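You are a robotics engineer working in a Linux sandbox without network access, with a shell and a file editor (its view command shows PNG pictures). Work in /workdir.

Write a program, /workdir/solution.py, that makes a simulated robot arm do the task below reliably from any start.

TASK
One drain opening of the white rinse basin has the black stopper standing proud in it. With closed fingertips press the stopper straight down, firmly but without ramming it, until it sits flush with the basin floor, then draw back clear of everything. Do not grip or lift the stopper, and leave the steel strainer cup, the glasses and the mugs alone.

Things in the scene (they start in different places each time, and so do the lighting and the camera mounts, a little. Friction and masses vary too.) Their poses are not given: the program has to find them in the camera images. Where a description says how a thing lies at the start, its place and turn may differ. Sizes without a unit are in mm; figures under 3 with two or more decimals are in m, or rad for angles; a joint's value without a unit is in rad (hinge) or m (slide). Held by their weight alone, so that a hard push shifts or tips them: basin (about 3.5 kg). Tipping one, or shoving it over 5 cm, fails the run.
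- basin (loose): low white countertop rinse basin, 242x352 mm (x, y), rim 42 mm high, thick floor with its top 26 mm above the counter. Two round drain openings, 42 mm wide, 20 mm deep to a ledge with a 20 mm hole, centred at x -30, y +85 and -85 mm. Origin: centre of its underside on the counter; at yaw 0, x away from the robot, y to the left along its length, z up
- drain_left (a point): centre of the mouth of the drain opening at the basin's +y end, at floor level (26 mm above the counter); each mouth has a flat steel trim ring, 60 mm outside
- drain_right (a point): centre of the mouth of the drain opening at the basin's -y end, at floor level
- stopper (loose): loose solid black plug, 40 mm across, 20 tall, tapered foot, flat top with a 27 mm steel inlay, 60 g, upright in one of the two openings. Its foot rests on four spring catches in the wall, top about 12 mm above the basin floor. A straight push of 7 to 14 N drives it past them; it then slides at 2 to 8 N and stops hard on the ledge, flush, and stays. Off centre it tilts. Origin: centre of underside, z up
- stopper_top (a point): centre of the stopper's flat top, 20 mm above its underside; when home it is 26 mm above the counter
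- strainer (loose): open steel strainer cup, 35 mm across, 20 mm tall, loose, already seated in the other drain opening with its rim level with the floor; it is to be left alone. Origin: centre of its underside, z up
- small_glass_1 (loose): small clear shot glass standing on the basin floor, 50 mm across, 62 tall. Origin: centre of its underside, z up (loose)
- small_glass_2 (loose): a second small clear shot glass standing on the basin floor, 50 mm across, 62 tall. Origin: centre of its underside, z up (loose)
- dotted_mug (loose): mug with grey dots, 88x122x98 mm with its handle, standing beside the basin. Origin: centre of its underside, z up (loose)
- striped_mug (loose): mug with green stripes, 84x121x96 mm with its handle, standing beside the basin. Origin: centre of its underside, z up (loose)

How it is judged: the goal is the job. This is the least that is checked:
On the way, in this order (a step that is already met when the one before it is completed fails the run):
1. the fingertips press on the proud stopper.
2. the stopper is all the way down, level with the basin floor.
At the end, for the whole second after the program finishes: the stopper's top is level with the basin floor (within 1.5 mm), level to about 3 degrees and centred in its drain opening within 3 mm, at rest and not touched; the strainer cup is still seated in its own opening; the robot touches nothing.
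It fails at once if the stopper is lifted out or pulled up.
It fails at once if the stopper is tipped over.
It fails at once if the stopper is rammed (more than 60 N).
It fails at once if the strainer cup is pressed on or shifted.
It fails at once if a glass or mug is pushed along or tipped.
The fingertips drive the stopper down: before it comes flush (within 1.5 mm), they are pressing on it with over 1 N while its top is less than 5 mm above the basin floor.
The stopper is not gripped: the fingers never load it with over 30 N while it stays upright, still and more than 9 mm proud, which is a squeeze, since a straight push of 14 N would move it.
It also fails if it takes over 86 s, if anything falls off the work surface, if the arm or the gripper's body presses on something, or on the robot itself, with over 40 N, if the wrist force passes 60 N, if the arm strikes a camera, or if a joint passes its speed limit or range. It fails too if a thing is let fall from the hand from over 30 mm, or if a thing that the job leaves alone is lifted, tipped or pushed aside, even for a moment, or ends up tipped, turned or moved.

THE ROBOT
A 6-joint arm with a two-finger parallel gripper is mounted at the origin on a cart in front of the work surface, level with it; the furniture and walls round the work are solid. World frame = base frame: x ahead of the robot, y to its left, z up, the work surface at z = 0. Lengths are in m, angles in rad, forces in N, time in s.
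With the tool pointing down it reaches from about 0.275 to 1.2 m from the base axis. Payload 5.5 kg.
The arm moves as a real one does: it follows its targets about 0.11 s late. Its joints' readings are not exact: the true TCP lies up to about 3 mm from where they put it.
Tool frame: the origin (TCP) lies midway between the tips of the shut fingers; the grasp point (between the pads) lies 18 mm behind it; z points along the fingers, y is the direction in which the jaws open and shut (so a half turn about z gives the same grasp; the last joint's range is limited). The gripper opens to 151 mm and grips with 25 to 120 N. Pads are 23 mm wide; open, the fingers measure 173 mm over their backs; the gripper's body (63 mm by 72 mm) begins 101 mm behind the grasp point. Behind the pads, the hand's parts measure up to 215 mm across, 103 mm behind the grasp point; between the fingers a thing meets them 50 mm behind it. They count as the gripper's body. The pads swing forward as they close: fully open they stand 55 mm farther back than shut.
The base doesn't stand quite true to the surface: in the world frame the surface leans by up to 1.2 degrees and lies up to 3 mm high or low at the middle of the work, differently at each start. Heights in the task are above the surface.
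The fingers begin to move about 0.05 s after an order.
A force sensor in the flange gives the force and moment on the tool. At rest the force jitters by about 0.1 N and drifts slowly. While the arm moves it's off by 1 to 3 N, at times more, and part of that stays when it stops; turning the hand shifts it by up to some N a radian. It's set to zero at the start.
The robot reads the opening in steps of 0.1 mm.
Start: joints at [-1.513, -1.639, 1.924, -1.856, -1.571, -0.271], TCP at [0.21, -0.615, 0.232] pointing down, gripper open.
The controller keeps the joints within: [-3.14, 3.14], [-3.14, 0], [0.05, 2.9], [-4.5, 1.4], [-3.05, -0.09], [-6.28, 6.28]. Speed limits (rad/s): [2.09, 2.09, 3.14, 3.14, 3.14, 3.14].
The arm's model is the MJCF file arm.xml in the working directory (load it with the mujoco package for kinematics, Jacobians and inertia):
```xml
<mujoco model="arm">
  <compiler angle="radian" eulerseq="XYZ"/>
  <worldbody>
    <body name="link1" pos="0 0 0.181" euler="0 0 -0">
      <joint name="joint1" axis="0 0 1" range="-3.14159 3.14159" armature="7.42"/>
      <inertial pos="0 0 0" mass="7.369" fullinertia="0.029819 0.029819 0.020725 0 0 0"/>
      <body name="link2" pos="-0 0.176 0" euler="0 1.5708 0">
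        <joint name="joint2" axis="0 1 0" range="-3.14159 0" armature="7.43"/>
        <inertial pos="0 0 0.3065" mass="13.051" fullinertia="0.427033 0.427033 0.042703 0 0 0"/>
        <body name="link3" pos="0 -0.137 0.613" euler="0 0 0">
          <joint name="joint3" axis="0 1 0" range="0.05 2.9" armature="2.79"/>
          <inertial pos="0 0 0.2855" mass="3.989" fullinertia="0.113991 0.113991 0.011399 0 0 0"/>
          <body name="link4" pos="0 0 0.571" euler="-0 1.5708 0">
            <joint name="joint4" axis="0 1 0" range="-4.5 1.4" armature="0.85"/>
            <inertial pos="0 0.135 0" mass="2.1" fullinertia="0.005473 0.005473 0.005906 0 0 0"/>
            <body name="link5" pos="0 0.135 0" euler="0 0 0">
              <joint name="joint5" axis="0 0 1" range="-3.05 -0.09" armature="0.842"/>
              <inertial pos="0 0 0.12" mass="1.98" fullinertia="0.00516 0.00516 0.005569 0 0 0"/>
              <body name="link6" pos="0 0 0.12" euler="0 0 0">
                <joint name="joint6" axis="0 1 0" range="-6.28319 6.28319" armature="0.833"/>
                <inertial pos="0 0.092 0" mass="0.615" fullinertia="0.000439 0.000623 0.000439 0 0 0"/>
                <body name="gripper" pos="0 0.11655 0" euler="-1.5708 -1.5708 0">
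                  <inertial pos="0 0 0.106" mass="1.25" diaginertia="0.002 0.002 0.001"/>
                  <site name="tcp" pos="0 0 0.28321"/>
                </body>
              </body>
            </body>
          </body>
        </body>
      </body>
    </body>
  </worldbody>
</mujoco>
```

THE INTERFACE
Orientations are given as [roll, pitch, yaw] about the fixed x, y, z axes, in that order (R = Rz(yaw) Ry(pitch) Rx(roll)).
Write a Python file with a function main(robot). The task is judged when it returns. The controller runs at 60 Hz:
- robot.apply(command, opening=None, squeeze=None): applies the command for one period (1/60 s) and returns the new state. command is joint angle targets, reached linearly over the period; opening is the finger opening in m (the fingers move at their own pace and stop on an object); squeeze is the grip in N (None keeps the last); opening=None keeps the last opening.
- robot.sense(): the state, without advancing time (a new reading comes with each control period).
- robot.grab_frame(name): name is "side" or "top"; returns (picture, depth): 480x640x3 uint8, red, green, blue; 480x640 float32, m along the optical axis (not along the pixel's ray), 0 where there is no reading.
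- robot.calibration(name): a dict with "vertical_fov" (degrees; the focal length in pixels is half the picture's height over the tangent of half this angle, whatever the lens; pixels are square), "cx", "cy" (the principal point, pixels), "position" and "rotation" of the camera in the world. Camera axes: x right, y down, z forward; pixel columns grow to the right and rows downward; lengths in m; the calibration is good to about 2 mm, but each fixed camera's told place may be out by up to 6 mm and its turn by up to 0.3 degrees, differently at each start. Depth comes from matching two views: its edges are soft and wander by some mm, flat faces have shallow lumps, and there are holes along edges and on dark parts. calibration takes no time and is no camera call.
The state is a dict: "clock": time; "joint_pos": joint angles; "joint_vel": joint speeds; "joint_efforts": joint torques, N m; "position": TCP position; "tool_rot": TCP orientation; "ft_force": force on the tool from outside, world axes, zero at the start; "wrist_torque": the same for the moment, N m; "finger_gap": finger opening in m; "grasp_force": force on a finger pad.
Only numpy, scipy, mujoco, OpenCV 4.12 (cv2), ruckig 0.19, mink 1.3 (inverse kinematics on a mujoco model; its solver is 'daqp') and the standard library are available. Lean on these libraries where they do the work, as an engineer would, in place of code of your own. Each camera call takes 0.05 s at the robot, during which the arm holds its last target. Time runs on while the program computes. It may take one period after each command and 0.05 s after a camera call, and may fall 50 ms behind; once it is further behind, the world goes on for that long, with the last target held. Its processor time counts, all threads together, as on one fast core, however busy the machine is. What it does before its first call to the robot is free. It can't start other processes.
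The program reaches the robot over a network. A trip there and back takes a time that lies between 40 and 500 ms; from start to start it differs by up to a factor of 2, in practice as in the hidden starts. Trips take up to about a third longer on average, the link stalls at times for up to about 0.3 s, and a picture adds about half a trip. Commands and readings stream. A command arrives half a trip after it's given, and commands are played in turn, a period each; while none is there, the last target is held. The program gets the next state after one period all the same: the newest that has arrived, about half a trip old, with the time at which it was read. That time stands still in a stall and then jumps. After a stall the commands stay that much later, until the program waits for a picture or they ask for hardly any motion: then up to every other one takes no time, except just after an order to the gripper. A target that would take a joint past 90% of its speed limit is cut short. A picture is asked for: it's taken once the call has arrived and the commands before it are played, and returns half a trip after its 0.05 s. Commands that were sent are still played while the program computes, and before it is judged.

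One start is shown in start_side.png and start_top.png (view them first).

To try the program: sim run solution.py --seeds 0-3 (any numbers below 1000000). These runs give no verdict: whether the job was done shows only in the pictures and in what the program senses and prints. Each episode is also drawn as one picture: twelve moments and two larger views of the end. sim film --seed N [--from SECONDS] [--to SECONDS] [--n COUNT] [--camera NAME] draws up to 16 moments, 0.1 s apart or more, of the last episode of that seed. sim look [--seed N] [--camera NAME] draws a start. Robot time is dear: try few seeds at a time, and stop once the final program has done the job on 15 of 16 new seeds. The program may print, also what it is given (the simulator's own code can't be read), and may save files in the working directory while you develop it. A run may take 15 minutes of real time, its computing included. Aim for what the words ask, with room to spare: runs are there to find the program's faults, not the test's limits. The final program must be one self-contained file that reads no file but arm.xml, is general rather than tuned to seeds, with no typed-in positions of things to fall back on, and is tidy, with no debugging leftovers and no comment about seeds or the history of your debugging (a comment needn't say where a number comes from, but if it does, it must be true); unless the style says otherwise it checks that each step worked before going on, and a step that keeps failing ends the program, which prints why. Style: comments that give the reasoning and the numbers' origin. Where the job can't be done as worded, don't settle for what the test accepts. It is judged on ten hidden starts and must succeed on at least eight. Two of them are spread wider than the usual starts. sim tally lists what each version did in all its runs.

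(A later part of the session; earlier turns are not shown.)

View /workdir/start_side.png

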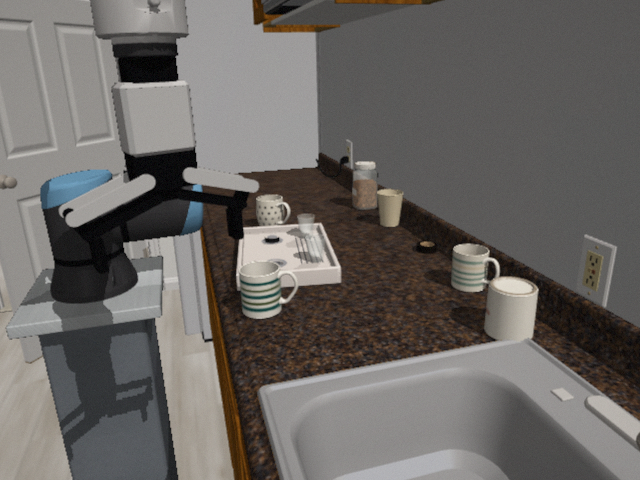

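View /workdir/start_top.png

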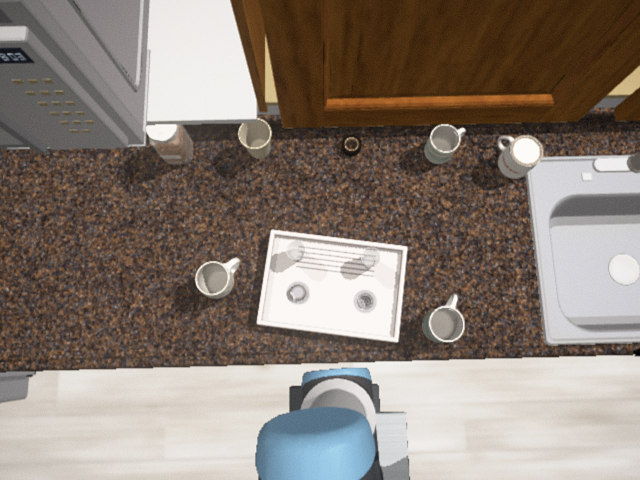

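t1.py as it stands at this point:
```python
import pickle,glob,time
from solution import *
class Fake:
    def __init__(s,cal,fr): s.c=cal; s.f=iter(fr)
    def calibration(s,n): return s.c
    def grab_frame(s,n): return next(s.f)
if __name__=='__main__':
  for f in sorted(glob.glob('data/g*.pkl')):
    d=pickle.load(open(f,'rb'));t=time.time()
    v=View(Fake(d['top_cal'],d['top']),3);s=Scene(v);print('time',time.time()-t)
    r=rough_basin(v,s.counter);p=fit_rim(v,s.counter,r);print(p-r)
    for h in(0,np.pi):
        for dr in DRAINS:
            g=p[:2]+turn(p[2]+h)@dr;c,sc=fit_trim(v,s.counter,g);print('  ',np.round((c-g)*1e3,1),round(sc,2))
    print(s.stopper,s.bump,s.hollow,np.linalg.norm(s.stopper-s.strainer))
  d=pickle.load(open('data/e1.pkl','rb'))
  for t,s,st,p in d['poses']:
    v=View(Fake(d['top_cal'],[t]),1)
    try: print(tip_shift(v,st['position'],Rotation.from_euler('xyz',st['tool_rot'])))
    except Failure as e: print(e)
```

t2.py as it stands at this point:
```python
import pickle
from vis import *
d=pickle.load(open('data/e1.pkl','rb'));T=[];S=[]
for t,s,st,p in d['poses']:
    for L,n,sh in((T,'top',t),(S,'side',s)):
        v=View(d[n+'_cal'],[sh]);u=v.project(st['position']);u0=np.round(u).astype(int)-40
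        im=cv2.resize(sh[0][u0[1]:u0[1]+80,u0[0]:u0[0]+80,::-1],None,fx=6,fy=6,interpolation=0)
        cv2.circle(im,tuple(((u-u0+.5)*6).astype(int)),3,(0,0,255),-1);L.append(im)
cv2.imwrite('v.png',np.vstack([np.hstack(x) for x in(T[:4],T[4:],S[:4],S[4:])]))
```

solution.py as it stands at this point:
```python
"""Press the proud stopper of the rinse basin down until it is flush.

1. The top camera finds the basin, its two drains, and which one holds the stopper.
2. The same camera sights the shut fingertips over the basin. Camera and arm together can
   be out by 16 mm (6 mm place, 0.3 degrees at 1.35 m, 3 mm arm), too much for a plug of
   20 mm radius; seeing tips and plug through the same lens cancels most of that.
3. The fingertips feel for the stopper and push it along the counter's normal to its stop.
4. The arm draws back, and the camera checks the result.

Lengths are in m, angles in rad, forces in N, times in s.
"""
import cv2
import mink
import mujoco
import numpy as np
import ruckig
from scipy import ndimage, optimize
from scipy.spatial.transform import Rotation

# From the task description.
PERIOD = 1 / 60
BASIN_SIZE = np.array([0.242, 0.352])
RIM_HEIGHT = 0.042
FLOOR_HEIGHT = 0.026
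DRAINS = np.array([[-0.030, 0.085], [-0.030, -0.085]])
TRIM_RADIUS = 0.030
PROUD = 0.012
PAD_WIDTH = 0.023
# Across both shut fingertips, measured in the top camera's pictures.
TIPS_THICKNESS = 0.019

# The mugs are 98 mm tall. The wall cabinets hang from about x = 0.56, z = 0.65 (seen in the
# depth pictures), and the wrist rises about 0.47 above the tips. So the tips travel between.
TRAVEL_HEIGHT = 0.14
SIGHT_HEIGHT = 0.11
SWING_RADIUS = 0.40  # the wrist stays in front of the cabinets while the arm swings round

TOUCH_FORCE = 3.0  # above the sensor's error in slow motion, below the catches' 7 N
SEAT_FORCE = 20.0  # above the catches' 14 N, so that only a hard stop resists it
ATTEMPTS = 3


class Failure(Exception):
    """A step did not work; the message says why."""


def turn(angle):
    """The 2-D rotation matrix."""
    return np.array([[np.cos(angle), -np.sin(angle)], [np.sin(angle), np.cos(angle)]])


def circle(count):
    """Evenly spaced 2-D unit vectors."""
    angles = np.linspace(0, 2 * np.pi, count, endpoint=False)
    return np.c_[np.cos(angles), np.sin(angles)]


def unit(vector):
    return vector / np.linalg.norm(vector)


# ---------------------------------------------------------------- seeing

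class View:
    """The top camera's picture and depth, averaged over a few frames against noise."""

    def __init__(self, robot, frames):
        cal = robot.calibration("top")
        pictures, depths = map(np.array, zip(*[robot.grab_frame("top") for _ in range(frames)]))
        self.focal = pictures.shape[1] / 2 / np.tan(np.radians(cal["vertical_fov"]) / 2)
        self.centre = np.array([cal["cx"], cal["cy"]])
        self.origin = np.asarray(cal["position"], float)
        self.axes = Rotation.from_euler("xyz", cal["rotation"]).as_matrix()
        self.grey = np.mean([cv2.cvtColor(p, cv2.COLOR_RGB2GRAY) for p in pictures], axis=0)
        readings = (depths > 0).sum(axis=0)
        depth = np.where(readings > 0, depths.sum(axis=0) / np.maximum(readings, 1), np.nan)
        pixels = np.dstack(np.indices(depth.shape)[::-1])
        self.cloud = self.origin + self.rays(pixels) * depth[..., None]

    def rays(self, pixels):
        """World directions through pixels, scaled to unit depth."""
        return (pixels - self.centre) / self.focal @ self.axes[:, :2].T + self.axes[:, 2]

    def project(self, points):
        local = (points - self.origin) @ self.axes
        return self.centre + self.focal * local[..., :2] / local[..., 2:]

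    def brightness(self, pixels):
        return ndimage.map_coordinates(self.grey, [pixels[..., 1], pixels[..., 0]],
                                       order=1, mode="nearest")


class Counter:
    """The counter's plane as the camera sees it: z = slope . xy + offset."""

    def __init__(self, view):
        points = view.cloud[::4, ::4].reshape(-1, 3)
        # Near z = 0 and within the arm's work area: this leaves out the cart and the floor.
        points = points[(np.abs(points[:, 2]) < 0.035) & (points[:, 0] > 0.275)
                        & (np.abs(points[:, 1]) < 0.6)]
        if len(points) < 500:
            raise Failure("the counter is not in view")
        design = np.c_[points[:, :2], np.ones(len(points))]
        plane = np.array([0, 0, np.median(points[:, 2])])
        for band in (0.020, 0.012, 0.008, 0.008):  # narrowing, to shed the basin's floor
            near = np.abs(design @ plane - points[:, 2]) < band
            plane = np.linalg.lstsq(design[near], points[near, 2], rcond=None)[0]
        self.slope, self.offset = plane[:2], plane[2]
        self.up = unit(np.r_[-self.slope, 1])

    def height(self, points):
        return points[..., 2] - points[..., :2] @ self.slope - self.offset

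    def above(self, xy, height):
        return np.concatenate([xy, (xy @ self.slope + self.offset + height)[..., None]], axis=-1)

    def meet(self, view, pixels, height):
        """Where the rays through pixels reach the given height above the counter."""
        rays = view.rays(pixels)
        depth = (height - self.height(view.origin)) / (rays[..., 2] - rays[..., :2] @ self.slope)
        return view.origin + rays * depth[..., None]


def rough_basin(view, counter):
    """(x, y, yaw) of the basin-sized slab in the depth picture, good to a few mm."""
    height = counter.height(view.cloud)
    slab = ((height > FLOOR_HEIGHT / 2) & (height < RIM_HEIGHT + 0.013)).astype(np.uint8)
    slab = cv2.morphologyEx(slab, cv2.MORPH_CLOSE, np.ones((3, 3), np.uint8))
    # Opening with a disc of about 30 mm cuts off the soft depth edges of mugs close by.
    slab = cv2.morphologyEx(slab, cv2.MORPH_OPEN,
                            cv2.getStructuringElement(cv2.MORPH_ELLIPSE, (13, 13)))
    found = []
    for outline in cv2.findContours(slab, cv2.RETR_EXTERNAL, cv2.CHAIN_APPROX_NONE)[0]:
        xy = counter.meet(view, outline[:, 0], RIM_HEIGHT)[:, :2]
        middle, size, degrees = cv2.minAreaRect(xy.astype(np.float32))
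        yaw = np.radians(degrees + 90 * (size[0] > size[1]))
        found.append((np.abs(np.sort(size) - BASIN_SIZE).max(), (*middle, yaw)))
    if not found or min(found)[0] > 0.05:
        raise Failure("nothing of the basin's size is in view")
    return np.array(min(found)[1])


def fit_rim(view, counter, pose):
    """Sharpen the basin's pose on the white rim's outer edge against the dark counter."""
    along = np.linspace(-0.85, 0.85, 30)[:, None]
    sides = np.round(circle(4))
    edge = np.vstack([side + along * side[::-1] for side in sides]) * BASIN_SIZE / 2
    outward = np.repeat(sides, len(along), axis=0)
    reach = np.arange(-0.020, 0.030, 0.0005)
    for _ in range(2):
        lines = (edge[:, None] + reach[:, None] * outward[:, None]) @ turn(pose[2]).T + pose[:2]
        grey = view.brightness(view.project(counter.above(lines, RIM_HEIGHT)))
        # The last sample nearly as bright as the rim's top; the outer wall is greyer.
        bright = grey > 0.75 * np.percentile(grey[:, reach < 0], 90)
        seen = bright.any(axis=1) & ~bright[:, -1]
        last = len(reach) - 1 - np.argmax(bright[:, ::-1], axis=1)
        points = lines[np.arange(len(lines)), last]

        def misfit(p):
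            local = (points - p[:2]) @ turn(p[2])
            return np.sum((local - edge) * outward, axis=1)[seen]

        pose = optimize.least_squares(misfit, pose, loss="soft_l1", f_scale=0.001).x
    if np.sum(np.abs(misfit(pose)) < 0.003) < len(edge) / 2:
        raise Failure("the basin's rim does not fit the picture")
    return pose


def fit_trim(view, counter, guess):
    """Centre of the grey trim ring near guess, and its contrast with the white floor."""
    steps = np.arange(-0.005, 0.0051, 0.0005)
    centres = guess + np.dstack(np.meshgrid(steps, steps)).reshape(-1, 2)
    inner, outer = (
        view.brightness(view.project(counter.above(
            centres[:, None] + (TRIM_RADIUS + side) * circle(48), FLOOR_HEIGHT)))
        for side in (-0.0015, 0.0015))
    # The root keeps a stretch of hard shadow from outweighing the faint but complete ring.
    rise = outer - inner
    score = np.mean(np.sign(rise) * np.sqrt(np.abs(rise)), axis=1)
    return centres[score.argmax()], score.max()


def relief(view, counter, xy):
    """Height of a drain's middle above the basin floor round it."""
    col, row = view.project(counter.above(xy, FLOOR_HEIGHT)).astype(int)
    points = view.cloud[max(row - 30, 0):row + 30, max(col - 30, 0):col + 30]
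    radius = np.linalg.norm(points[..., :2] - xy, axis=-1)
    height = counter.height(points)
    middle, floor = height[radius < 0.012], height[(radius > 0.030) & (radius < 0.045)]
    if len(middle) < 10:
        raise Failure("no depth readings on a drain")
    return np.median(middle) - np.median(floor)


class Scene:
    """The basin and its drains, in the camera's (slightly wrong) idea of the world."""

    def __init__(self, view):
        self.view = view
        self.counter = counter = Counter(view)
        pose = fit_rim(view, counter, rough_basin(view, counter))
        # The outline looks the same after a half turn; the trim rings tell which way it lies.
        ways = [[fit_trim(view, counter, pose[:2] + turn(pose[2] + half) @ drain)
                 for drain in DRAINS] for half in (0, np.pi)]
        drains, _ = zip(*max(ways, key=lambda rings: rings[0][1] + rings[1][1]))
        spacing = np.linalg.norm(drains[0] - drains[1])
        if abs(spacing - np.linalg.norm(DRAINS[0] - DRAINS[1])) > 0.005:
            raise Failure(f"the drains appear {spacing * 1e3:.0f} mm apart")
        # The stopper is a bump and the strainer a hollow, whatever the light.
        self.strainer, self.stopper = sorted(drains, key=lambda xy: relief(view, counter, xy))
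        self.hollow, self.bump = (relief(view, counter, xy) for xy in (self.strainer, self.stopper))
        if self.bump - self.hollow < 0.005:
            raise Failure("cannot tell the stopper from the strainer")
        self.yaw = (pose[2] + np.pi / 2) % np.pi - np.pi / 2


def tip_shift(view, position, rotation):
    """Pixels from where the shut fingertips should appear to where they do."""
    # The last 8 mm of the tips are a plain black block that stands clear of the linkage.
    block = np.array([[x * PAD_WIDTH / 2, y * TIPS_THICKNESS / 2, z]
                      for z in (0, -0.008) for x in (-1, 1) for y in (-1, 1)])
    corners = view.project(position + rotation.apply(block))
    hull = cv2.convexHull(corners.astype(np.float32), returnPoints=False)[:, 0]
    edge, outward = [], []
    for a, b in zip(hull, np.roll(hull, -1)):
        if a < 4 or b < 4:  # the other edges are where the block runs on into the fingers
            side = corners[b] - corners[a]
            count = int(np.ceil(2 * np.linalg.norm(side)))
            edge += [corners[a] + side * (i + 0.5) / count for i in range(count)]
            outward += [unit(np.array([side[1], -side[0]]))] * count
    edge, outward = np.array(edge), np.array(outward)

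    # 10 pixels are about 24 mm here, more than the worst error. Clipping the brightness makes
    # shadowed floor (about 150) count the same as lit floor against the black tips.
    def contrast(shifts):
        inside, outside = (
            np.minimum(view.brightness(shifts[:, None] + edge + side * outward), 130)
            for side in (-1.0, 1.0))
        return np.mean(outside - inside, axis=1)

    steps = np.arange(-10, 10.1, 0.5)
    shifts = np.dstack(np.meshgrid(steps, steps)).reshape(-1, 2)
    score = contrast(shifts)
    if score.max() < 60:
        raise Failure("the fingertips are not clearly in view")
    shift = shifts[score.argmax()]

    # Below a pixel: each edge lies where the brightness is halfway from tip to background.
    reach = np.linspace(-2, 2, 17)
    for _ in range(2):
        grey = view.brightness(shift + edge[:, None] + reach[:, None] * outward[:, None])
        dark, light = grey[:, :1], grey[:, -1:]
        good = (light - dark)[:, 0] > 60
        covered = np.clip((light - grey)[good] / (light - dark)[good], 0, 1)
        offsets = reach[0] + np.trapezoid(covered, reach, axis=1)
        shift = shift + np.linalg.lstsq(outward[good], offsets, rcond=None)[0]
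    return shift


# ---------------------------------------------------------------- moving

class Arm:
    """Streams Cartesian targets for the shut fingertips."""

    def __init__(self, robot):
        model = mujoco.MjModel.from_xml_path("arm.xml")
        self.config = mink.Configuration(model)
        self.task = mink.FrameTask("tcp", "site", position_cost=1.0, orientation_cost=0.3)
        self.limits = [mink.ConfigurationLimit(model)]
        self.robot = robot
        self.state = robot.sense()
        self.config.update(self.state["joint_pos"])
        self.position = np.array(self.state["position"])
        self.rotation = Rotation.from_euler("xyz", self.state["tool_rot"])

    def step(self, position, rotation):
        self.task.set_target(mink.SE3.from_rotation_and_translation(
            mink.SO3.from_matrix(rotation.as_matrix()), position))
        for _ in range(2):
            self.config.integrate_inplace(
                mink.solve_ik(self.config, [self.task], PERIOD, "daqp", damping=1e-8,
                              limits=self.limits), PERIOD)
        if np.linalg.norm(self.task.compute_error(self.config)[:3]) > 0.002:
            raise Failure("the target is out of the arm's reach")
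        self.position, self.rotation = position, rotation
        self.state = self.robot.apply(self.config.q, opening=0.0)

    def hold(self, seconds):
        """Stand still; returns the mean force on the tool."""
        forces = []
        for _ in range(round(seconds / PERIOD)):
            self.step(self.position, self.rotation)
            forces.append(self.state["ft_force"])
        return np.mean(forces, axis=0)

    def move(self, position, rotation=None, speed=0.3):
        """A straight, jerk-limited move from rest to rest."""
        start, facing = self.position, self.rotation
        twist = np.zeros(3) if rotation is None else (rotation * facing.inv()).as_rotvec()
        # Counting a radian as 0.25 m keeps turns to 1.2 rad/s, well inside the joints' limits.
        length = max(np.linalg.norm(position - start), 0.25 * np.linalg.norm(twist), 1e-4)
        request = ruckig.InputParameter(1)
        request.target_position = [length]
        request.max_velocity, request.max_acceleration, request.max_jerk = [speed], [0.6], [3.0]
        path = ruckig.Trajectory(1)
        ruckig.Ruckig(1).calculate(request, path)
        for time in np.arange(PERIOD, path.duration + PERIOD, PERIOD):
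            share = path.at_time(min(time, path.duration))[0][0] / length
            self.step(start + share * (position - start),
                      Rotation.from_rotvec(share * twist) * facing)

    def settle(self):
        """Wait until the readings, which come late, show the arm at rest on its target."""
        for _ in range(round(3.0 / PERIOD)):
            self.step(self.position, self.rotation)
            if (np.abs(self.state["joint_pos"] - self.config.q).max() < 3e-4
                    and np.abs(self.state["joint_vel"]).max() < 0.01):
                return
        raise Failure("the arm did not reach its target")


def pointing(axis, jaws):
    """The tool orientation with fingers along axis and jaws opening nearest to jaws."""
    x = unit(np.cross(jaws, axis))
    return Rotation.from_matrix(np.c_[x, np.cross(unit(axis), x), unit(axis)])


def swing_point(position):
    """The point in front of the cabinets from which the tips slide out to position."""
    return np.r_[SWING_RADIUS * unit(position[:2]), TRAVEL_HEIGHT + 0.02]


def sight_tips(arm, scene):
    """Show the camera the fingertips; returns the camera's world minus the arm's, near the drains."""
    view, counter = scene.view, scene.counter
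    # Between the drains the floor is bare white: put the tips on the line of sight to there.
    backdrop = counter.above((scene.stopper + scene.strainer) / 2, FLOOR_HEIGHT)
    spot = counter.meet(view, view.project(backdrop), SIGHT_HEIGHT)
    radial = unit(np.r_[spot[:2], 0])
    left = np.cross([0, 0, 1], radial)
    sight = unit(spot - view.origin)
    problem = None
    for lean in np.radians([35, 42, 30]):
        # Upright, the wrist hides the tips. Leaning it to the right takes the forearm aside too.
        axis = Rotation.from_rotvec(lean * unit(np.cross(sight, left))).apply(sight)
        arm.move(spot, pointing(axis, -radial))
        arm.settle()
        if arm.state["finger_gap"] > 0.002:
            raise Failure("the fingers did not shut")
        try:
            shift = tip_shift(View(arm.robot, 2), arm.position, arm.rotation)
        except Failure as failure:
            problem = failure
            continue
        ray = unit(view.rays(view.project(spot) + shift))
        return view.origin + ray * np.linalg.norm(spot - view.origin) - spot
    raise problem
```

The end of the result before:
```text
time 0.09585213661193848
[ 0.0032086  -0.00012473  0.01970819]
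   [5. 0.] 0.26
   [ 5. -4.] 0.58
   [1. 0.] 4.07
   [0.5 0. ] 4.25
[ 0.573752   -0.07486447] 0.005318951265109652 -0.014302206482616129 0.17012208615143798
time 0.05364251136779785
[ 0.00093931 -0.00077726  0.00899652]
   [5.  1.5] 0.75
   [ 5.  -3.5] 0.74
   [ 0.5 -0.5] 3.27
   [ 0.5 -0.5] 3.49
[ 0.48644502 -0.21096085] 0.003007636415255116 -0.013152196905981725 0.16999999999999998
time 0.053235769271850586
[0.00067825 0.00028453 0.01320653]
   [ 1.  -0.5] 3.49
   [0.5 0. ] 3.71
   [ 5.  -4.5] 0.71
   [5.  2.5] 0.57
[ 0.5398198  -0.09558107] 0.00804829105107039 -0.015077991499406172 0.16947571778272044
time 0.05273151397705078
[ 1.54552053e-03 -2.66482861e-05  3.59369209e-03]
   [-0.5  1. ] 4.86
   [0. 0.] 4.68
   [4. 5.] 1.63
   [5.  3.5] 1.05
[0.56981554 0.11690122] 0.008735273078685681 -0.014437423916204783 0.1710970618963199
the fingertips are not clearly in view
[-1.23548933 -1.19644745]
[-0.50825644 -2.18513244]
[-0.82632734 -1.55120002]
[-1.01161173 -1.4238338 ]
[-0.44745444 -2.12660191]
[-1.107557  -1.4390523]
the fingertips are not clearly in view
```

```bash
cd /workdir; cat > t3.py <<'E'
import pickle,solution
from solution import *
from t1 import Fake
import inspect
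src=inspect.getsource(tip_shift).replace("    return shift","""    for n in np.unique(np.round(outward,1),axis=0):
        k=(np.abs(outward[good]-n).max(1)<.06); print('   ',n,k.sum(),np.round(offsets[k].mean(),2))
    return shift""")
exec(src)
d=pickle.load(open('data/e1.pkl','rb'))
for i in (1,2,5,6):
    t,s,st,p=d['poses'][i]
    v=View(Fake(d['top_cal'],[t]),1);R=Rotation.from_euler('xyz',st['tool_rot'])
    print(i,tip_shift(v,st['position'],R))
    u=v.project(st['position']).astype(int)
    if i in(1,5):print(v.grey[u[1]-9:u[1]+5,u[0]-8:u[0]+7].astype(int))
L=d['log'];print(np.diff(L[:,0]).max())
E
python t3.py
```

```text
    [-1.  0.] 13 0.15
    [-0. -1.] 16 0.05
    [ 1.  -0.1] 3 0.25
1 [-1.23548933 -1.19644745]
[[251 251 250 251 250 251 250 250 250 251 251 251 250 251 250]
 [250 250 251 251 251 251 251 251 251 251 250 251 251 250 251]
 [251 251 251 252 252 252 253 253 253 254 253 252 251 251 251]
 [251 251 252 244 240 247 243 242 241 235 234 244 251 251 251]
 [251 253 247 189 139 164 142 128 129  98  89 176 250 252 251]
 [251 252 243 135  37  35  29  24  27  15  15 103 247 253 251]
 [251 252 243 130  25   5   6  10  13   9   3  87 250 254 252]
 [251 253 254 160  30   9  11   9  13  14   4  78 252 255 253]
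 [253 255 255 177  39  15  10   9   7  19   7  61 223 244 246]
 [245 236 234 133  29  13  17  19  15  16  13  28 109 130 175]
 [175  95  63  30   9  10  18  12  11  21  14   9  21  29  55]
 [122  49   6   7   8  13   8   5  21  16  17  19  13  12  34]
 [134  55  11   9  14  13  10  11  23  19  12  12  12  14  32]
 [146  67  12   9  13  14   1  10  16  16  20  12  13   5  22]]
    [-1.  0.] 19 0.04
    [-0.4 -0.9] 4 -0.21
    [-0.1  1. ] 14 -0.15
    [0.4 0.9] 4 0.05
2 [-0.50825644 -2.18513244]
    [-1.  0.] 16 -0.01
    [-0.4 -0.9] 4 -0.18
    [-0.1  1. ] 17 0.2
    [0.4 0.9] 4 -0.56
5 [-0.44745444 -2.12660191]
[[251 250 251 251 251 251 253 254 247 243 235 134  33   6  10]
 [251 251 251 252 253 255 249 237 171 127  86  46  28  17  20]
 [251 251 252 253 247 233 170  90  42  31  22  17  18  20   7]
 [251 251 252 243 175  85  39  10  13  15  18  18  20  19  15]
 [251 251 254 197  67  18  13  14  17  15  19  19  12  18  13]
 [251 252 254 206  76  16  16  18  22  17  13  20  12  21  11]
 [251 251 254 233 115  21  12  12  17  14  21  16  25  20   9]
 [251 251 254 234 119  22  12  18  12  16  15  26  24  14  40]
 [251 251 254 234 111  22  10  22  23  15  15  19  18  56 142]
 [251 251 254 234 111  23  12  15   5   9  11  13  27 119 205]
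 [251 252 254 218 101  32  23  17  12  11   5   2  48 175 223]
 [251 251 252 243 196 136 116  90  73  71  69  62 109 203 225]
 [251 251 251 253 247 238 237 229 226 223 224 218 228 231 224]
 [251 251 251 251 252 253 253 254 255 255 255 254 253 242 230]]
    [-1.  0.] 18 -0.07
    [-0. -1.] 19 0.12
    [ 1.  -0.1] 3 0.19
6 [-1.107557  -1.4390523]
1.6084000000000032
```

```bash
cd /workdir; sed -i 's/^TIPS_THICKNESS = 0.019/TIPS_THICKNESS = 0.020/' solution.py; cat > e2_main.py <<'E'

import pickle
def main(robot):
    arm=Arm(robot); scene=Scene(View(robot,3)); c=scene.counter
    top=c.above(scene.stopper,FLOOR_HEIGHT+PROUD)
    R=pointing(-c.up,np.r_[turn(scene.yaw)@[0,-1],0])
    arm.move(swing_point(top),R)
    off=sight_tips(arm,scene); print(off,arm.config.q,arm.state['clock'])
    top=top-off
    arm.move(top+c.up*(SIGHT_HEIGHT-.038),R); arm.move(top+c.up*.012); arm.settle()
    pics=[robot.grab_frame('side')]
    f0=arm.hold(.4); log=[]; touch=None
    for i in range(2400):
        f=(arm.state['ft_force']-f0)@c.up
        h=(arm.position-top)@c.up; hm=(arm.state['position']-top)@c.up
        if touch is None and f>3: touch=hm
        v=.003 if touch is None or h>touch-.008 else .0005
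        if f>20: break
        arm.step(arm.position-c.up*v*PERIOD,R); log.append([arm.state['clock'],h,hm,*(arm.state['ft_force']-f0),*arm.state['wrist_torque']])
    for i in range(90):
        arm.hold(PERIOD); log.append([arm.state['clock'],h,(arm.state['position']-top)@c.up,*(arm.state['ft_force']-f0),*arm.state['wrist_torque']])
    pics.append(robot.grab_frame('side'))
    arm.move(top+c.up*.08,speed=.1); arm.settle();pics.append(robot.grab_frame('side'))
    pickle.dump((np.array(log),pics,robot.calibration('side'),top),open('data/e2.pkl','wb'))
E
cat solution.py e2_main.py > e2.py; sim run e2.py --seeds 2
cat > t4.py <<'E'
import pickle,numpy as np,cv2
from solution import *
from t1 import Fake
L,pics,cal,top=pickle.load(open('data/e2.pkl','rb'))
np.set_printoptions(suppress=True,precision=2,linewidth=150)
L[:,1:3]*=1e3;print(L[::10])
o=[]
for p in pics:
    u=View(Fake(cal,[p]),1).project(top).astype(int)-40
    o.append(cv2.resize(p[0][u[1]:u[1]+80,u[0]:u[0]+80,::-1],None,fx=7,fy=7,interpolation=cv2.INTER_CUBIC))
cv2.imwrite('v.png',np.hstack(o))
E
python t4.py
```

View /workdir/v.png

```text
seed 2: ran (36.32 s)
  peaks (forces smoothed over 0.04 s; joint_speed as a share of its limit): {'wrist_N': 27.49, 'joint_speed': 0.34}
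  printed:
    [0.00482459 0.00053942 0.00105211] [-0.72209857 -1.66817554  2.27013422 -1.8758405  -1.00763342  0.80277063] 7.4
seed 2 drawn, picture: /workdir/pics/film_6_2.png
1 run
[[ 13.61  12.    12.    -0.03   0.02  -0.19  -0.07   0.02  -0.  ]
 [ 13.78  11.5   12.     0.27   0.26   0.12  -0.06   0.01  -0.01]
 [ 13.94  11.    12.     0.21   0.01  -0.21  -0.07   0.01  -0.  ]
 [ 14.11  10.5   12.     0.34   0.18  -0.05  -0.07   0.02   0.01]
 [ 14.28  10.    11.79   0.03  -0.03  -0.38  -0.06   0.     0.  ]
 [ 14.44   9.5   11.29   0.15   0.31   0.13  -0.06   0.01  -0.01]
 [ 14.61   9.    10.79   0.28   0.6    0.18  -0.07   0.02  -0.  ]
 [ 14.77   8.5   10.29   0.21   0.55  -0.27  -0.07   0.02  -0.  ]
 [ 14.94   8.     9.79   0.11   0.34  -0.34  -0.07   0.01   0.  ]
 [ 15.1    7.5    9.29  -0.69   1.07  -0.08  -0.07   0.01  -0.02]
 [ 15.28   7.     8.79  -0.52   0.56  -0.29  -0.07   0.01  -0.01]
 [ 15.44   6.5    8.29   0.03   0.88   0.35  -0.08   0.01  -0.  ]
 [ 15.61   6.     7.79  -0.49   1.05   0.59  -0.08   0.02  -0.01]
 [ 15.78   5.5    7.29  -0.32   0.86   0.04  -0.07   0.01  -0.01]
 [ 15.94   5.     6.79  -0.52   1.22   0.47  -0.08   0.01  -0.02]
 [ 16.11   4.5    6.29  -0.94   0.87   0.78  -0.09   0.    -0.01]
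 [ 16.27   4.     5.82  -0.34   0.28   0.38  -0.07   0.     0.  ]
 [ 16.44   3.5    5.29  -0.04   0.81  -0.1   -0.08   0.01  -0.01]
 [ 16.61   3.     4.79  -0.27   1.04   0.09  -0.07   0.01  -0.01]
 [ 16.77   2.5    4.29  -0.28   0.33  -0.2   -0.07   0.    -0.  ]
 [ 16.94   2.     3.79  -0.33   0.21   0.23  -0.07   0.01  -0.02]
 [ 17.11   1.5    3.29  -0.31   0.27  -0.36  -0.07   0.01  -0.01]
 [ 17.27   1.     2.82  -0.35   0.24  -0.47  -0.06  -0.    -0.01]
 [ 17.43   0.5    2.32  -0.65   0.06  -0.04  -0.1    0.05  -0.01]
 [ 17.6   -0.     1.9   -1.29   0.34   3.02   0.04   0.46   0.01]
 [ 17.77  -0.5    1.51  -2.77   0.72   5.85   0.22   0.97   0.02]
 [ 17.94  -1.     1.05  -2.29   0.47   4.94   0.08   0.74   0.02]
 [ 18.11  -1.5    0.56  -2.57   1.14   7.39   0.26   0.9    0.01]
 [ 18.27  -2.     0.22  -1.24   1.29   7.33   0.16   0.52   0.01]
 [ 18.43  -2.5   -0.34  -0.88   0.92   5.46  -0.     0.25  -0.01]
 [ 18.61  -3.    -1.    -1.15   0.6    2.68  -0.13   0.22  -0.03]
 [ 18.77  -3.5   -1.64  -0.32   1.88   0.15   0.17   0.07  -0.01]
 [ 18.94  -4.    -2.16  -2.87   2.42   2.94   0.53   0.93   0.03]
 [ 19.11  -4.5   -2.66  -0.57   0.7    0.37  -0.14   0.03  -0.01]
 [ 19.27  -5.    -3.12  -0.28   3.02   0.72   0.53  -0.11  -0.01]
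 [ 19.44  -5.5   -3.54   0.08   0.66   0.19  -0.05   0.04   0.  ]
 [ 19.61  -6.    -3.96  -1.42  -0.73   2.86  -0.63   0.23   0.01]
 [ 19.77  -6.21  -4.5   -0.32   0.64   4.34  -0.06   0.07   0.01]
 [ 19.94  -6.29  -5.02  -0.14   1.26   0.83  -0.05   0.11   0.  ]
 [ 20.11  -6.38  -5.52  -1.79   1.6    4.93   0.36   0.56   0.01]
 [ 20.27  -6.46  -5.82  -1.86   1.65   5.62   0.39   0.57   0.03]
 [ 20.44  -6.54  -5.91  -1.78   1.27   5.39   0.26   0.52   0.02]
 [ 20.61  -6.63  -6.    -1.33   1.35   4.87   0.25   0.41   0.02]
 [ 20.77  -6.71  -6.09  -1.79   1.57   5.02   0.3    0.47   0.01]
 [ 20.94  -6.79  -6.15  -1.42   1.13   4.15   0.18   0.32   0.01]
 [ 21.1   -6.88  -6.28  -1.09   1.65   4.42   0.21   0.37   0.01]
 [ 21.27  -6.96  -6.32  -2.     1.73   5.78   0.3    0.61   0.01]
 [ 21.44  -7.04  -6.45  -1.01   1.18   3.66   0.15   0.27  -0.  ]
 [ 21.61  -7.13  -6.54  -1.28   1.37   4.1    0.2    0.36   0.01]
 [ 21.77  -7.21  -6.62  -0.89   1.1    2.96   0.11   0.18  -0.01]
 [ 21.94  -7.29  -6.73  -1.24   0.95   4.32   0.19   0.41  -0.01]
 [ 22.11  -7.38  -6.78  -1.18   1.19   3.85   0.27   0.38  -0.  ]
 [ 22.27  -7.46  -6.9   -1.04   0.96   4.37   0.15   0.37  -0.01]
 [ 22.44  -7.54  -7.    -0.66   0.19   2.63   0.06   0.18  -0.01]
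 [ 22.61  -7.63  -7.13  -1.1    0.54   2.99   0.12   0.29  -0.01]
 [ 22.77  -7.71  -7.21  -0.99   0.33   3.11   0.15   0.3   -0.01]
 [ 22.94  -7.79  -7.3   -1.05   0.51   3.37   0.11   0.34  -0.02]
 [ 23.11  -7.88  -7.37  -1.14   0.26   3.33   0.15   0.31  -0.02]
 [ 23.27  -7.96  -7.5   -0.9    0.21   2.35   0.02   0.18  -0.01]
 [ 23.43  -8.04  -7.6   -0.64   0.42   1.91   0.06   0.13  -0.02]
 [ 23.61  -8.13  -7.68  -0.44   0.52   1.17   0.02   0.04  -0.03]
 [ 23.77  -8.21  -7.8   -1.05   0.6    2.26   0.08   0.15  -0.01]
 [ 23.94  -8.29  -7.92  -0.53  -0.02   1.47  -0.02   0.05  -0.01]
 [ 24.11  -8.38  -8.01  -0.17   0.48   0.45  -0.08  -0.    -0.01]
 [ 24.27  -8.46  -8.11  -0.35   0.37   1.52  -0.01   0.11  -0.  ]
 [ 24.44  -8.54  -8.22  -0.24   0.13   0.97  -0.05   0.1   -0.  ]
 [ 24.61  -8.63  -8.28  -0.31   0.22   1.01   0.01   0.08  -0.  ]
 [ 24.77  -8.71  -8.37  -0.61   0.24   1.35   0.01   0.14  -0.01]
 [ 24.94  -8.79  -8.45  -0.04   0.06   0.79  -0.02   0.05  -0.  ]
 [ 25.11  -8.88  -8.52  -0.55   0.28   2.03   0.04   0.29  -0.  ]
 [ 25.27  -8.96  -8.61  -0.36   0.06   1.36  -0.01   0.12  -0.  ]
 [ 25.44  -9.04  -8.66  -0.72   0.31   1.5    0.03   0.27  -0.01]
 [ 25.61  -9.13  -8.77  -0.65   0.12   1.75   0.01   0.16   0.  ]
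 [ 25.77  -9.21  -8.81  -1.24   0.17   2.97   0.1    0.4    0.  ]
 [ 25.93  -9.29  -8.92  -0.17  -0.06   1.82   0.01   0.14   0.  ]
 [ 26.11  -9.38  -8.97  -0.5   -0.12   1.97   0.02   0.2    0.  ]
 [ 26.27  -9.46  -9.08  -0.44  -0.12   2.12   0.01   0.17  -0.  ]
 [ 26.44  -9.54  -9.15  -0.62  -0.02   2.16   0.02   0.23   0.  ]
 [ 26.61  -9.63  -9.24  -0.36  -0.24   1.9    0.02   0.17  -0.01]
 [ 26.77  -9.71  -9.32  -0.79  -0.49   2.     0.04   0.22   0.  ]
 [ 26.94  -9.79  -9.37  -0.85  -0.6    1.79   0.02   0.16  -0.  ]
 [ 27.11  -9.88  -9.49  -0.91  -0.7    1.94   0.03   0.19   0.  ]
 [ 27.27  -9.96  -9.53  -1.5   -0.42   3.43   0.13   0.44   0.  ]
 [ 27.44 -10.04  -9.65  -0.89  -0.71   1.76   0.02   0.15  -0.01]
 [ 27.61 -10.13  -9.7   -1.43  -0.48   3.4    0.12   0.4    0.  ]
 [ 27.77 -10.21  -9.78  -0.56  -0.52   1.62   0.     0.09  -0.  ]
 [ 27.94 -10.29  -9.86  -1.25  -0.31   3.09   0.09   0.34  -0.01]
 [ 28.11 -10.38  -9.94  -1.04  -0.15   3.18   0.1    0.32   0.  ]
 [ 28.27 -10.46 -10.01  -1.54  -0.15   4.1    0.15   0.51   0.  ]
 [ 28.44 -10.54 -10.04  -1.66   0.58   4.87   0.33   0.59   0.01]
 [ 28.6  -10.63 -10.07  -2.89   0.82   7.66   0.49   1.12   0.  ]
 [ 28.77 -10.71 -10.1   -4.08   1.14   9.92   0.66   1.61   0.02]
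 [ 28.93 -10.79 -10.12  -4.96   1.48  11.97   0.79   2.02   0.03]
 [ 29.11 -10.88 -10.13  -6.01   1.8   14.49   0.94   2.47   0.04]
 [ 29.27 -10.96 -10.15  -7.01   2.08  16.37   1.09   2.9    0.05]
 [ 29.44 -11.04 -10.17  -5.84   1.76  16.31   0.95   2.34   0.04]
 [ 29.6  -11.13 -10.18  -7.08   1.88  18.28   1.05   2.68   0.04]
 [ 29.77 -11.21 -10.2   -8.02   2.43  20.01   1.21   3.1    0.06]
 [ 29.94 -11.22 -10.22  -9.17   2.66  22.42   1.37   3.54   0.07]
 [ 30.1  -11.22 -10.23 -10.13   3.09  24.58   1.53   3.97   0.08]
 [ 30.27 -11.22 -10.24  -9.81   2.74  25.     1.45   3.78   0.05]
 [ 30.44 -11.22 -10.25 -10.2    3.    25.76   1.53   3.95   0.06]
 [ 30.61 -11.22 -10.25 -10.13   3.23  25.68   1.52   3.95   0.06]
 [ 30.77 -11.22 -10.25 -10.31   3.14  25.82   1.51   3.95   0.05]
 [ 30.94 -11.22 -10.25 -10.05   3.09  25.81   1.52   3.95   0.05]
 [ 31.11 -11.22 -10.25 -10.     3.01  25.73   1.52   3.95   0.04]
 [ 31.27 -11.22 -10.25 -10.01   2.9   25.77   1.51   3.95   0.05]]
```

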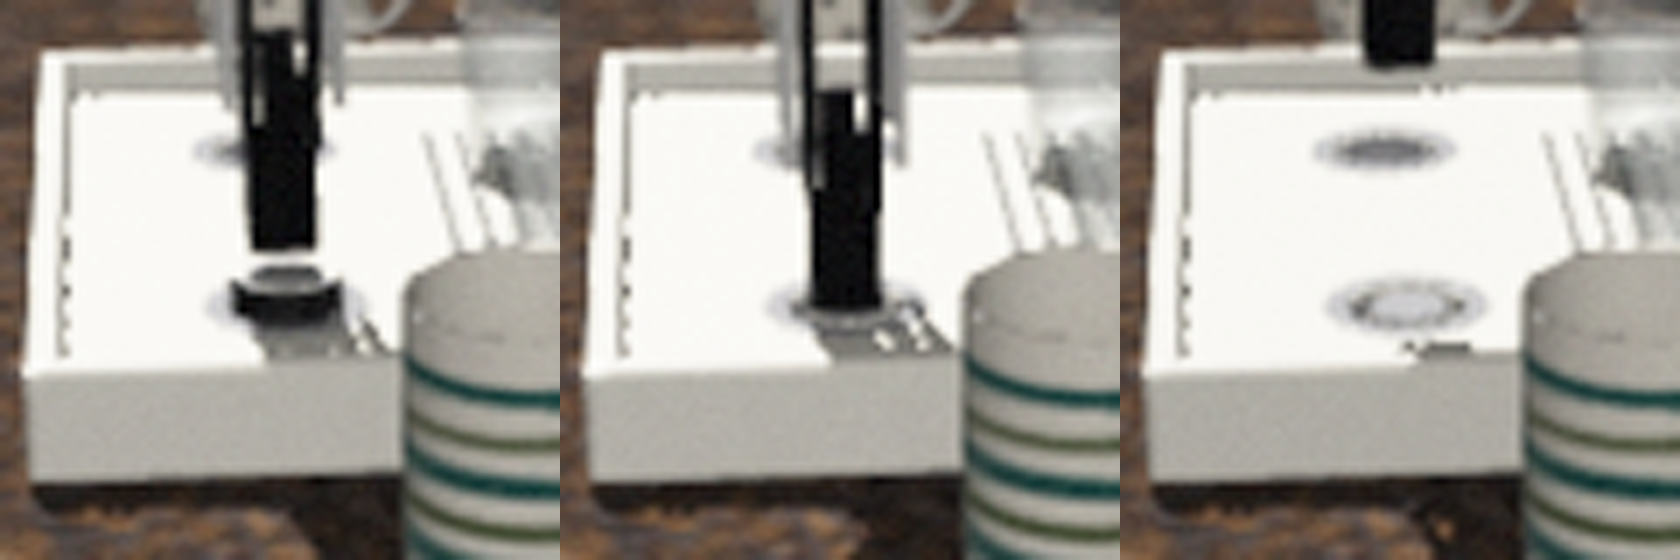

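```bash
cd /workdir; python - <<'E'
s=open('solution.py').read()
a=s.index('def rough_basin'); b=s.index('def fit_rim')
s=s[:a]+'''def rough_basin(view, counter):
    """(x, y, yaw) at which a basin-sized slab best matches the depth, good to about 5 mm."""
    cell = 0.005
    # A plan of the counter, 1 where the surface is about as high as the basin's floor or rim.
    grid = np.dstack(np.meshgrid(np.arange(0.1, 1.1, cell), np.arange(-0.8, 0.8, cell)))
    pixels = view.project(counter.above(grid, RIM_HEIGHT)).astype(np.float32)
    height = cv2.remap(counter.height(view.cloud).astype(np.float32), pixels, None,
                       cv2.INTER_NEAREST)
    plan = ((height > FLOOR_HEIGHT / 2) & (height < RIM_HEIGHT + 0.013)).astype(np.float32)

    # The template is the basin with a 30 mm border of bare counter, which counts against it.
    half = 52  # cells: enough for the border's corner at any yaw
    offsets = (np.dstack(np.indices((2 * half + 1,) * 2)[::-1]) - half) * cell
    best = (-np.inf, None)
    for yaw in np.radians(np.arange(-90, 90, 3)):
        beyond = (np.abs(offsets @ turn(yaw)) - BASIN_SIZE / 2).max(axis=-1)
        template = np.select([beyond < 0, beyond < 0.030], [1.0, -1.0]) / np.sum(beyond < 0)
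        match = cv2.filter2D(plan, -1, template, borderType=cv2.BORDER_CONSTANT)
        if match.max() > best[0]:
            best = (match.max(), np.r_[grid.reshape(-1, 2)[match.argmax()], yaw])
    if best[0] < 0.5:
        raise Failure("nothing of the basin's size is in view")
    return best[1]


'''+s[b:]
s=s.replace('''TRAVEL_HEIGHT = 0.14
SIGHT_HEIGHT = 0.11
SWING_RADIUS = 0.40  # the wrist stays in front of the cabinets while the arm swings round

TOUCH_FORCE = 3.0  # above the sensor's error in slow motion, below the catches' 7 N
SEAT_FORCE = 20.0  # above the catches' 14 N, so that only a hard stop resists it
ATTEMPTS = 3
''','''CLEAR_HEIGHT = 0.115  # above the counter, over the basin
SWING_X, SWING_Z = 0.42, 0.16  # in front of the cabinets, where the arm swings round

HOVER = 0.015  # above the stopper's top, whose height camera and arm may miss by about 10 mm
TOUCH_FORCE = 4.0  # above the sensor's 1 to 3 N error in motion, below the catches' 7 N
# Above the catches' 14 N, so that only a hard stop resists. Should the stopper stick, the
# later pushes are firmer, but stay under the 30 N that counts as squeezing it.
SEAT_FORCES = (19.0, 23.0, 25.0)
FULL_STROKE = PROUD - 0.0015  # the least travel that counts as flush
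''')
a=s.index('def swing_point'); b=s.index('def sight_tips')
s=s[:a]+'''# ---------------------------------------------------------------- the job

def survey(robot):
    """Find the basin and the stopper, with fresh pictures if the first ones do not serve."""
    for _ in range(2):
        try:
            return Scene(View(robot, 3))
        except Failure as failure:
            print(f"Looking again: {failure}.")
    return Scene(View(robot, 5))


'''+s[b:]
s=s.replace('SIGHT_HEIGHT','CLEAR_HEIGHT').replace('''"""Show the camera the fingertips; returns the camera's world minus the arm's, near the drains."""''','''"""Show the camera the fingertips; returns how far off it places things near the drains."""''')
s=s.replace("if score.max() < 60:","if score.max() < 50:")
s+='''

def push(arm, up, seat_force, lowest, touch):
    """Push down until something resists with seat_force.

    Heights are measured along up. touch is where the stopper's top was first felt, or None
    if it has not been yet. Returns that height and the height at which the tips stopped.
    """
    arm.settle()
    tare = arm.hold(0.3)  # the sensor's zero moves with every move of the arm
    recent = deque([0.0], maxlen=5)
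    deadline = arm.state["clock"] + 30
    while arm.state["clock"] < deadline:
        recent.append((arm.state["ft_force"] - tare) @ up)
        force = np.median(recent)
        height, target = arm.state["position"] @ up, arm.position @ up
        if touch is None and force > TOUCH_FORCE:
            touch = height
        if force > seat_force:
            arm.hold(0.5)
            return touch, arm.state["position"] @ up
        if height < lowest:
            raise Failure("the fingertips met no hard stop where the stopper should be")

        # Readings can be a second behind the commands, and against a hard stop the arm
        # builds about 26 N per mm (measured). So creep over the last 2.5 mm of the stroke,
        # and ease off as the force comes up.
        near_stop = touch is not None and target < touch - PROUD + 0.0025
        speed = 0.0007 if near_stop else 0.004
        speed = min(speed, np.interp(force, [0, 14, seat_force], [0.004, 0.0005, 0.0002]))
        # For a stop that comes early, or a stalled link: never get more than 1.2 mm ahead of
        # the last reading, besides what the arm already yields under the force.
        lead = 0.0012 + max(force, 0) / 50e3
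        advance = np.clip(target - (height - lead), 0, speed * PERIOD)
        arm.step(arm.position - advance * up, arm.rotation)
    raise Failure("the push did not come to a hard stop in time")


def press(arm, top, up):
    """Drive the stopper, whose top is near top, through its whole stroke."""
    touch = None
    for seat_force in SEAT_FORCES:
        touch, stop = push(arm, up, seat_force, top @ up - PROUD - HOVER, touch)
        print(f"Hard stop ({seat_force:.0f} N) after {(touch - stop) * 1e3:.1f} mm of travel.")
        if touch - stop >= FULL_STROKE:
            return
        # Letting go frees a stopper that has tilted and wedged.
        arm.move(arm.position + 0.004 * up, speed=0.02)
    raise Failure("the stopper sticks before it is flush")


def confirm(robot, scene):
    """Check in the depth picture that the bump has gone and the strainer's hollow has not."""
    view = View(robot, 3)
    sunk = scene.bump - relief(view, scene.counter, scene.stopper)
    change = relief(view, scene.counter, scene.strainer) - scene.hollow
    print(f"Camera: stopper {sunk * 1e3:.1f} mm lower, strainer {change * 1e3:+.1f} mm.")
    # The depth's soft edges flatten so small a step, so this can only show a gross miss.
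    if sunk < PROUD / 3:
        raise Failure("the camera still sees the stopper proud")
    if abs(change) > PROUD / 2:
        raise Failure("the strainer looks disturbed")


def do_job(robot):
    arm = Arm(robot)
    home = arm.position, arm.rotation
    scene = survey(robot)
    up = scene.counter.up
    swing = np.array([SWING_X, scene.stopper[1], SWING_Z])
    arm.move(swing)
    error = sight_tips(arm, scene)
    top = scene.counter.above(scene.stopper, FLOOR_HEIGHT + PROUD) - error
    print(f"Stopper's top at {np.round(top, 4)}, after {np.round(error * 1e3, 1)} mm of correction.")

    # The tips' flat ends lie parallel to the counter, which keeps the stopper level. The jaws
    # lie along the basin, so that the hand's narrow side faces the glasses.
    upright = pointing(-up, np.r_[turn(scene.yaw) @ [0, -1], 0])
    clear = top + (CLEAR_HEIGHT - FLOOR_HEIGHT - PROUD) * up
    arm.move(clear, upright)
    arm.move(top + HOVER * up, speed=0.1)
    try:
        press(arm, top, up)
    finally:
        # Straight up and away, whether or not the push worked; home is out of the camera's way.
        arm.move(clear, speed=0.1)
        arm.move(swing)
        arm.move(*home)
        arm.settle()
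    confirm(robot, scene)


def main(robot):
    try:
        do_job(robot)
        print("Done: the stopper is flush and the arm is clear.")
    except Failure as failure:
        print(f"Stopped: {failure}.")
'''
s=s.replace('import cv2\n','from collections import deque\n\nimport cv2\n',1)
open('solution.py','w').write(s)
E
python t1.py
cat > dev_main.py <<'E'

# development only: measure flushness and centring by touch
_press=press
def probe(arm,start,d,dist,lim=4):
    arm.move(start,speed=.1); arm.settle(); t=arm.hold(.3); rec=deque([0],maxlen=5)
    for i in range(int(dist/.0015*60)):
        rec.append(-(arm.state['ft_force']-t)@d)
        if np.median(rec)>lim: break
        arm.step(arm.position+d*.0015/60,arm.rotation)
    p=arm.state['position'].copy(); arm.move(start,speed=.05); return p
def press(arm,top,up):
    print('t',arm.state['clock'],'q',np.round(arm.config.q,2))
    _press(arm,top,up); p0=arm.state['position'].copy(); print('t',arm.state['clock'],'F',arm.state['ft_force'],'stop vs expected',(p0-top)@up+PROUD)
    y=arm.rotation.apply([0,1,0]); x=arm.rotation.apply([1,0,0])
    a=probe(arm,p0+.003*up,-up,.006); r=[]
    for sg in (1,-1):
        r.append((a-probe(arm,p0+.003*up+sg*.034*y,-up,.008))@up*1e3)
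    print('stopper top above floor, mm (probes either side):',np.round(r,2))
    arm.move(p0+.01*up)
E
cat solution.py dev_main.py > dev.py; sim run dev.py --seeds 0-1;  sim run dev.py --seeds 4-5
```

```text
time 0.3565053939819336
[0.00298733 0.00030048 0.01651657]
   [1. 0.] 4.07
   [0.5 0. ] 4.25
   [5. 0.] 0.26
   [ 5. -4.] 0.58
[ 0.57374466 -0.07487044] 0.005318951265109652 -0.01430272187036613 0.17012210678517412
time 0.32071566581726074
[-0.0007092  -0.00280908  0.02025967]
   [ 0.5 -0.5] 3.27
   [ 0.5 -0.5] 3.49
   [5.  1.5] 0.75
   [ 5.  -3.5] 0.75
[ 0.48645377 -0.2109738 ] 0.003003340110008919 -0.013141318018786444 0.16999999999999998
time 0.3162353038787842
[-4.07957932e-05  7.81741401e-04 -9.98245652e-04]
   [ 1.  -0.5] 3.49
   [0.5 0. ] 3.71
   [ 5.  -4.5] 0.71
   [5.  2.5] 0.57
[ 0.53986259 -0.09564634] 0.008024367091314332 -0.015088585787909711 0.16947565177101157
time 0.3121652603149414
[ 0.00115116 -0.00315436  0.00696106]
   [-0.5  1. ] 4.86
   [0. 0.] 4.68
   [4. 5.] 1.63
   [5.  3.5] 1.07
[0.56979874 0.11693097] 0.008741422647278105 -0.014431656427601712 0.17109700607011546
the fingertips are not clearly in view
[-1.11702391 -1.19246261]
[-0.34634593 -2.1996718 ]
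[-1.00475426 -1.52436637]
[-1.04282644 -1.54130928]
[-0.39278826 -2.28144197]
[-1.1029512  -1.24956075]
the fingertips are not clearly in view
seed 0: ran (51.87 s, 0.23 s of it while the program computed)
  peaks (forces smoothed over 0.04 s; joint_speed as a share of its limit): {'wrist_N': 36.13, 'joint_speed': 0.3}
  printed:
    Stopper's top at [ 0.4836 -0.2107  0.0398], after [ 2.9 -0.2  0.4] mm of correction.
    t 10.8 q [-0.75 -1.71  2.33 -2.19 -1.56 -0.46]
    Hard stop (19 N) after 11.7 mm of travel.
    t 29.3167 F [-16.55516923   4.67742538  26.08061181] stop vs expected -0.0007917546755499497
    stopper top above floor, mm (probes either side): [ 0.02 -0.03]
    Camera: stopper 8.8 mm lower, strainer -1.5 mm.
    Done: the stopper is flush and the arm is clear.
seed 1: ran (50.84 s, 0.32 s of it while the program computed)
  peaks (forces smoothed over 0.04 s; joint_speed as a share of its limit): {'wrist_N': 34.28, 'joint_speed': 0.41}
  printed:
    Stopper's top at [0.5743 0.111  0.0281], after [-4.5  6.   0. ] mm of correction.
    t 12.35 q [-0.11 -1.58  2.24 -2.21 -1.57 -0.38]
    Hard stop (19 N) after 11.7 mm of travel.
    t 26.45 F [-8.21100002  8.14960318 25.05950196] stop vs expected 0.01080705561966555
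    stopper top above floor, mm (probes either side): [-0.09  0.08]
    Camera: stopper 11.8 mm lower, strainer -0.6 mm.
    Done: the stopper is flush and the arm is clear.
seed 0 drawn, picture: /workdir/pics/film_8_0.png
seed 1 drawn, picture: /workdir/pics/film_8_1.png
2 run
seed 4: ran (52.24 s, 0.31 s of it while the program computed)
  peaks (forces smoothed over 0.04 s; joint_speed as a share of its limit): {'wrist_N': 31.82, 'joint_speed': 0.38}
  printed:
    Stopper's top at [0.5773 0.0344 0.042 ], after [-5.9  0.1 -1.1] mm of correction.
    t 11.2833 q [-0.24 -1.61  2.24 -2.19 -1.58  0.02]
    Hard stop (19 N) after 11.6 mm of travel.
    t 28.8333 F [-6.20726315  0.92102244 24.64452212] stop vs expected 8.770601017249816e-05
    stopper top above floor, mm (probes either side): [ 0.01 -0.04]
    Camera: stopper 10.5 mm lower, strainer -0.7 mm.
    Done: the stopper is flush and the arm is clear.
seed 5: ran (9.09 s, 0.6 s of it while the program computed)
  peaks (forces smoothed over 0.04 s; joint_speed as a share of its limit): {'wrist_N': 0.05, 'joint_speed': 0.0}
  printed:
    Looking again: the drains appear 160 mm apart.
    Looking again: the drains appear 160 mm apart.
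    Stopped: the drains appear 160 mm apart.
seed 4 drawn, picture: /workdir/pics/film_10_4.png
2 run
```

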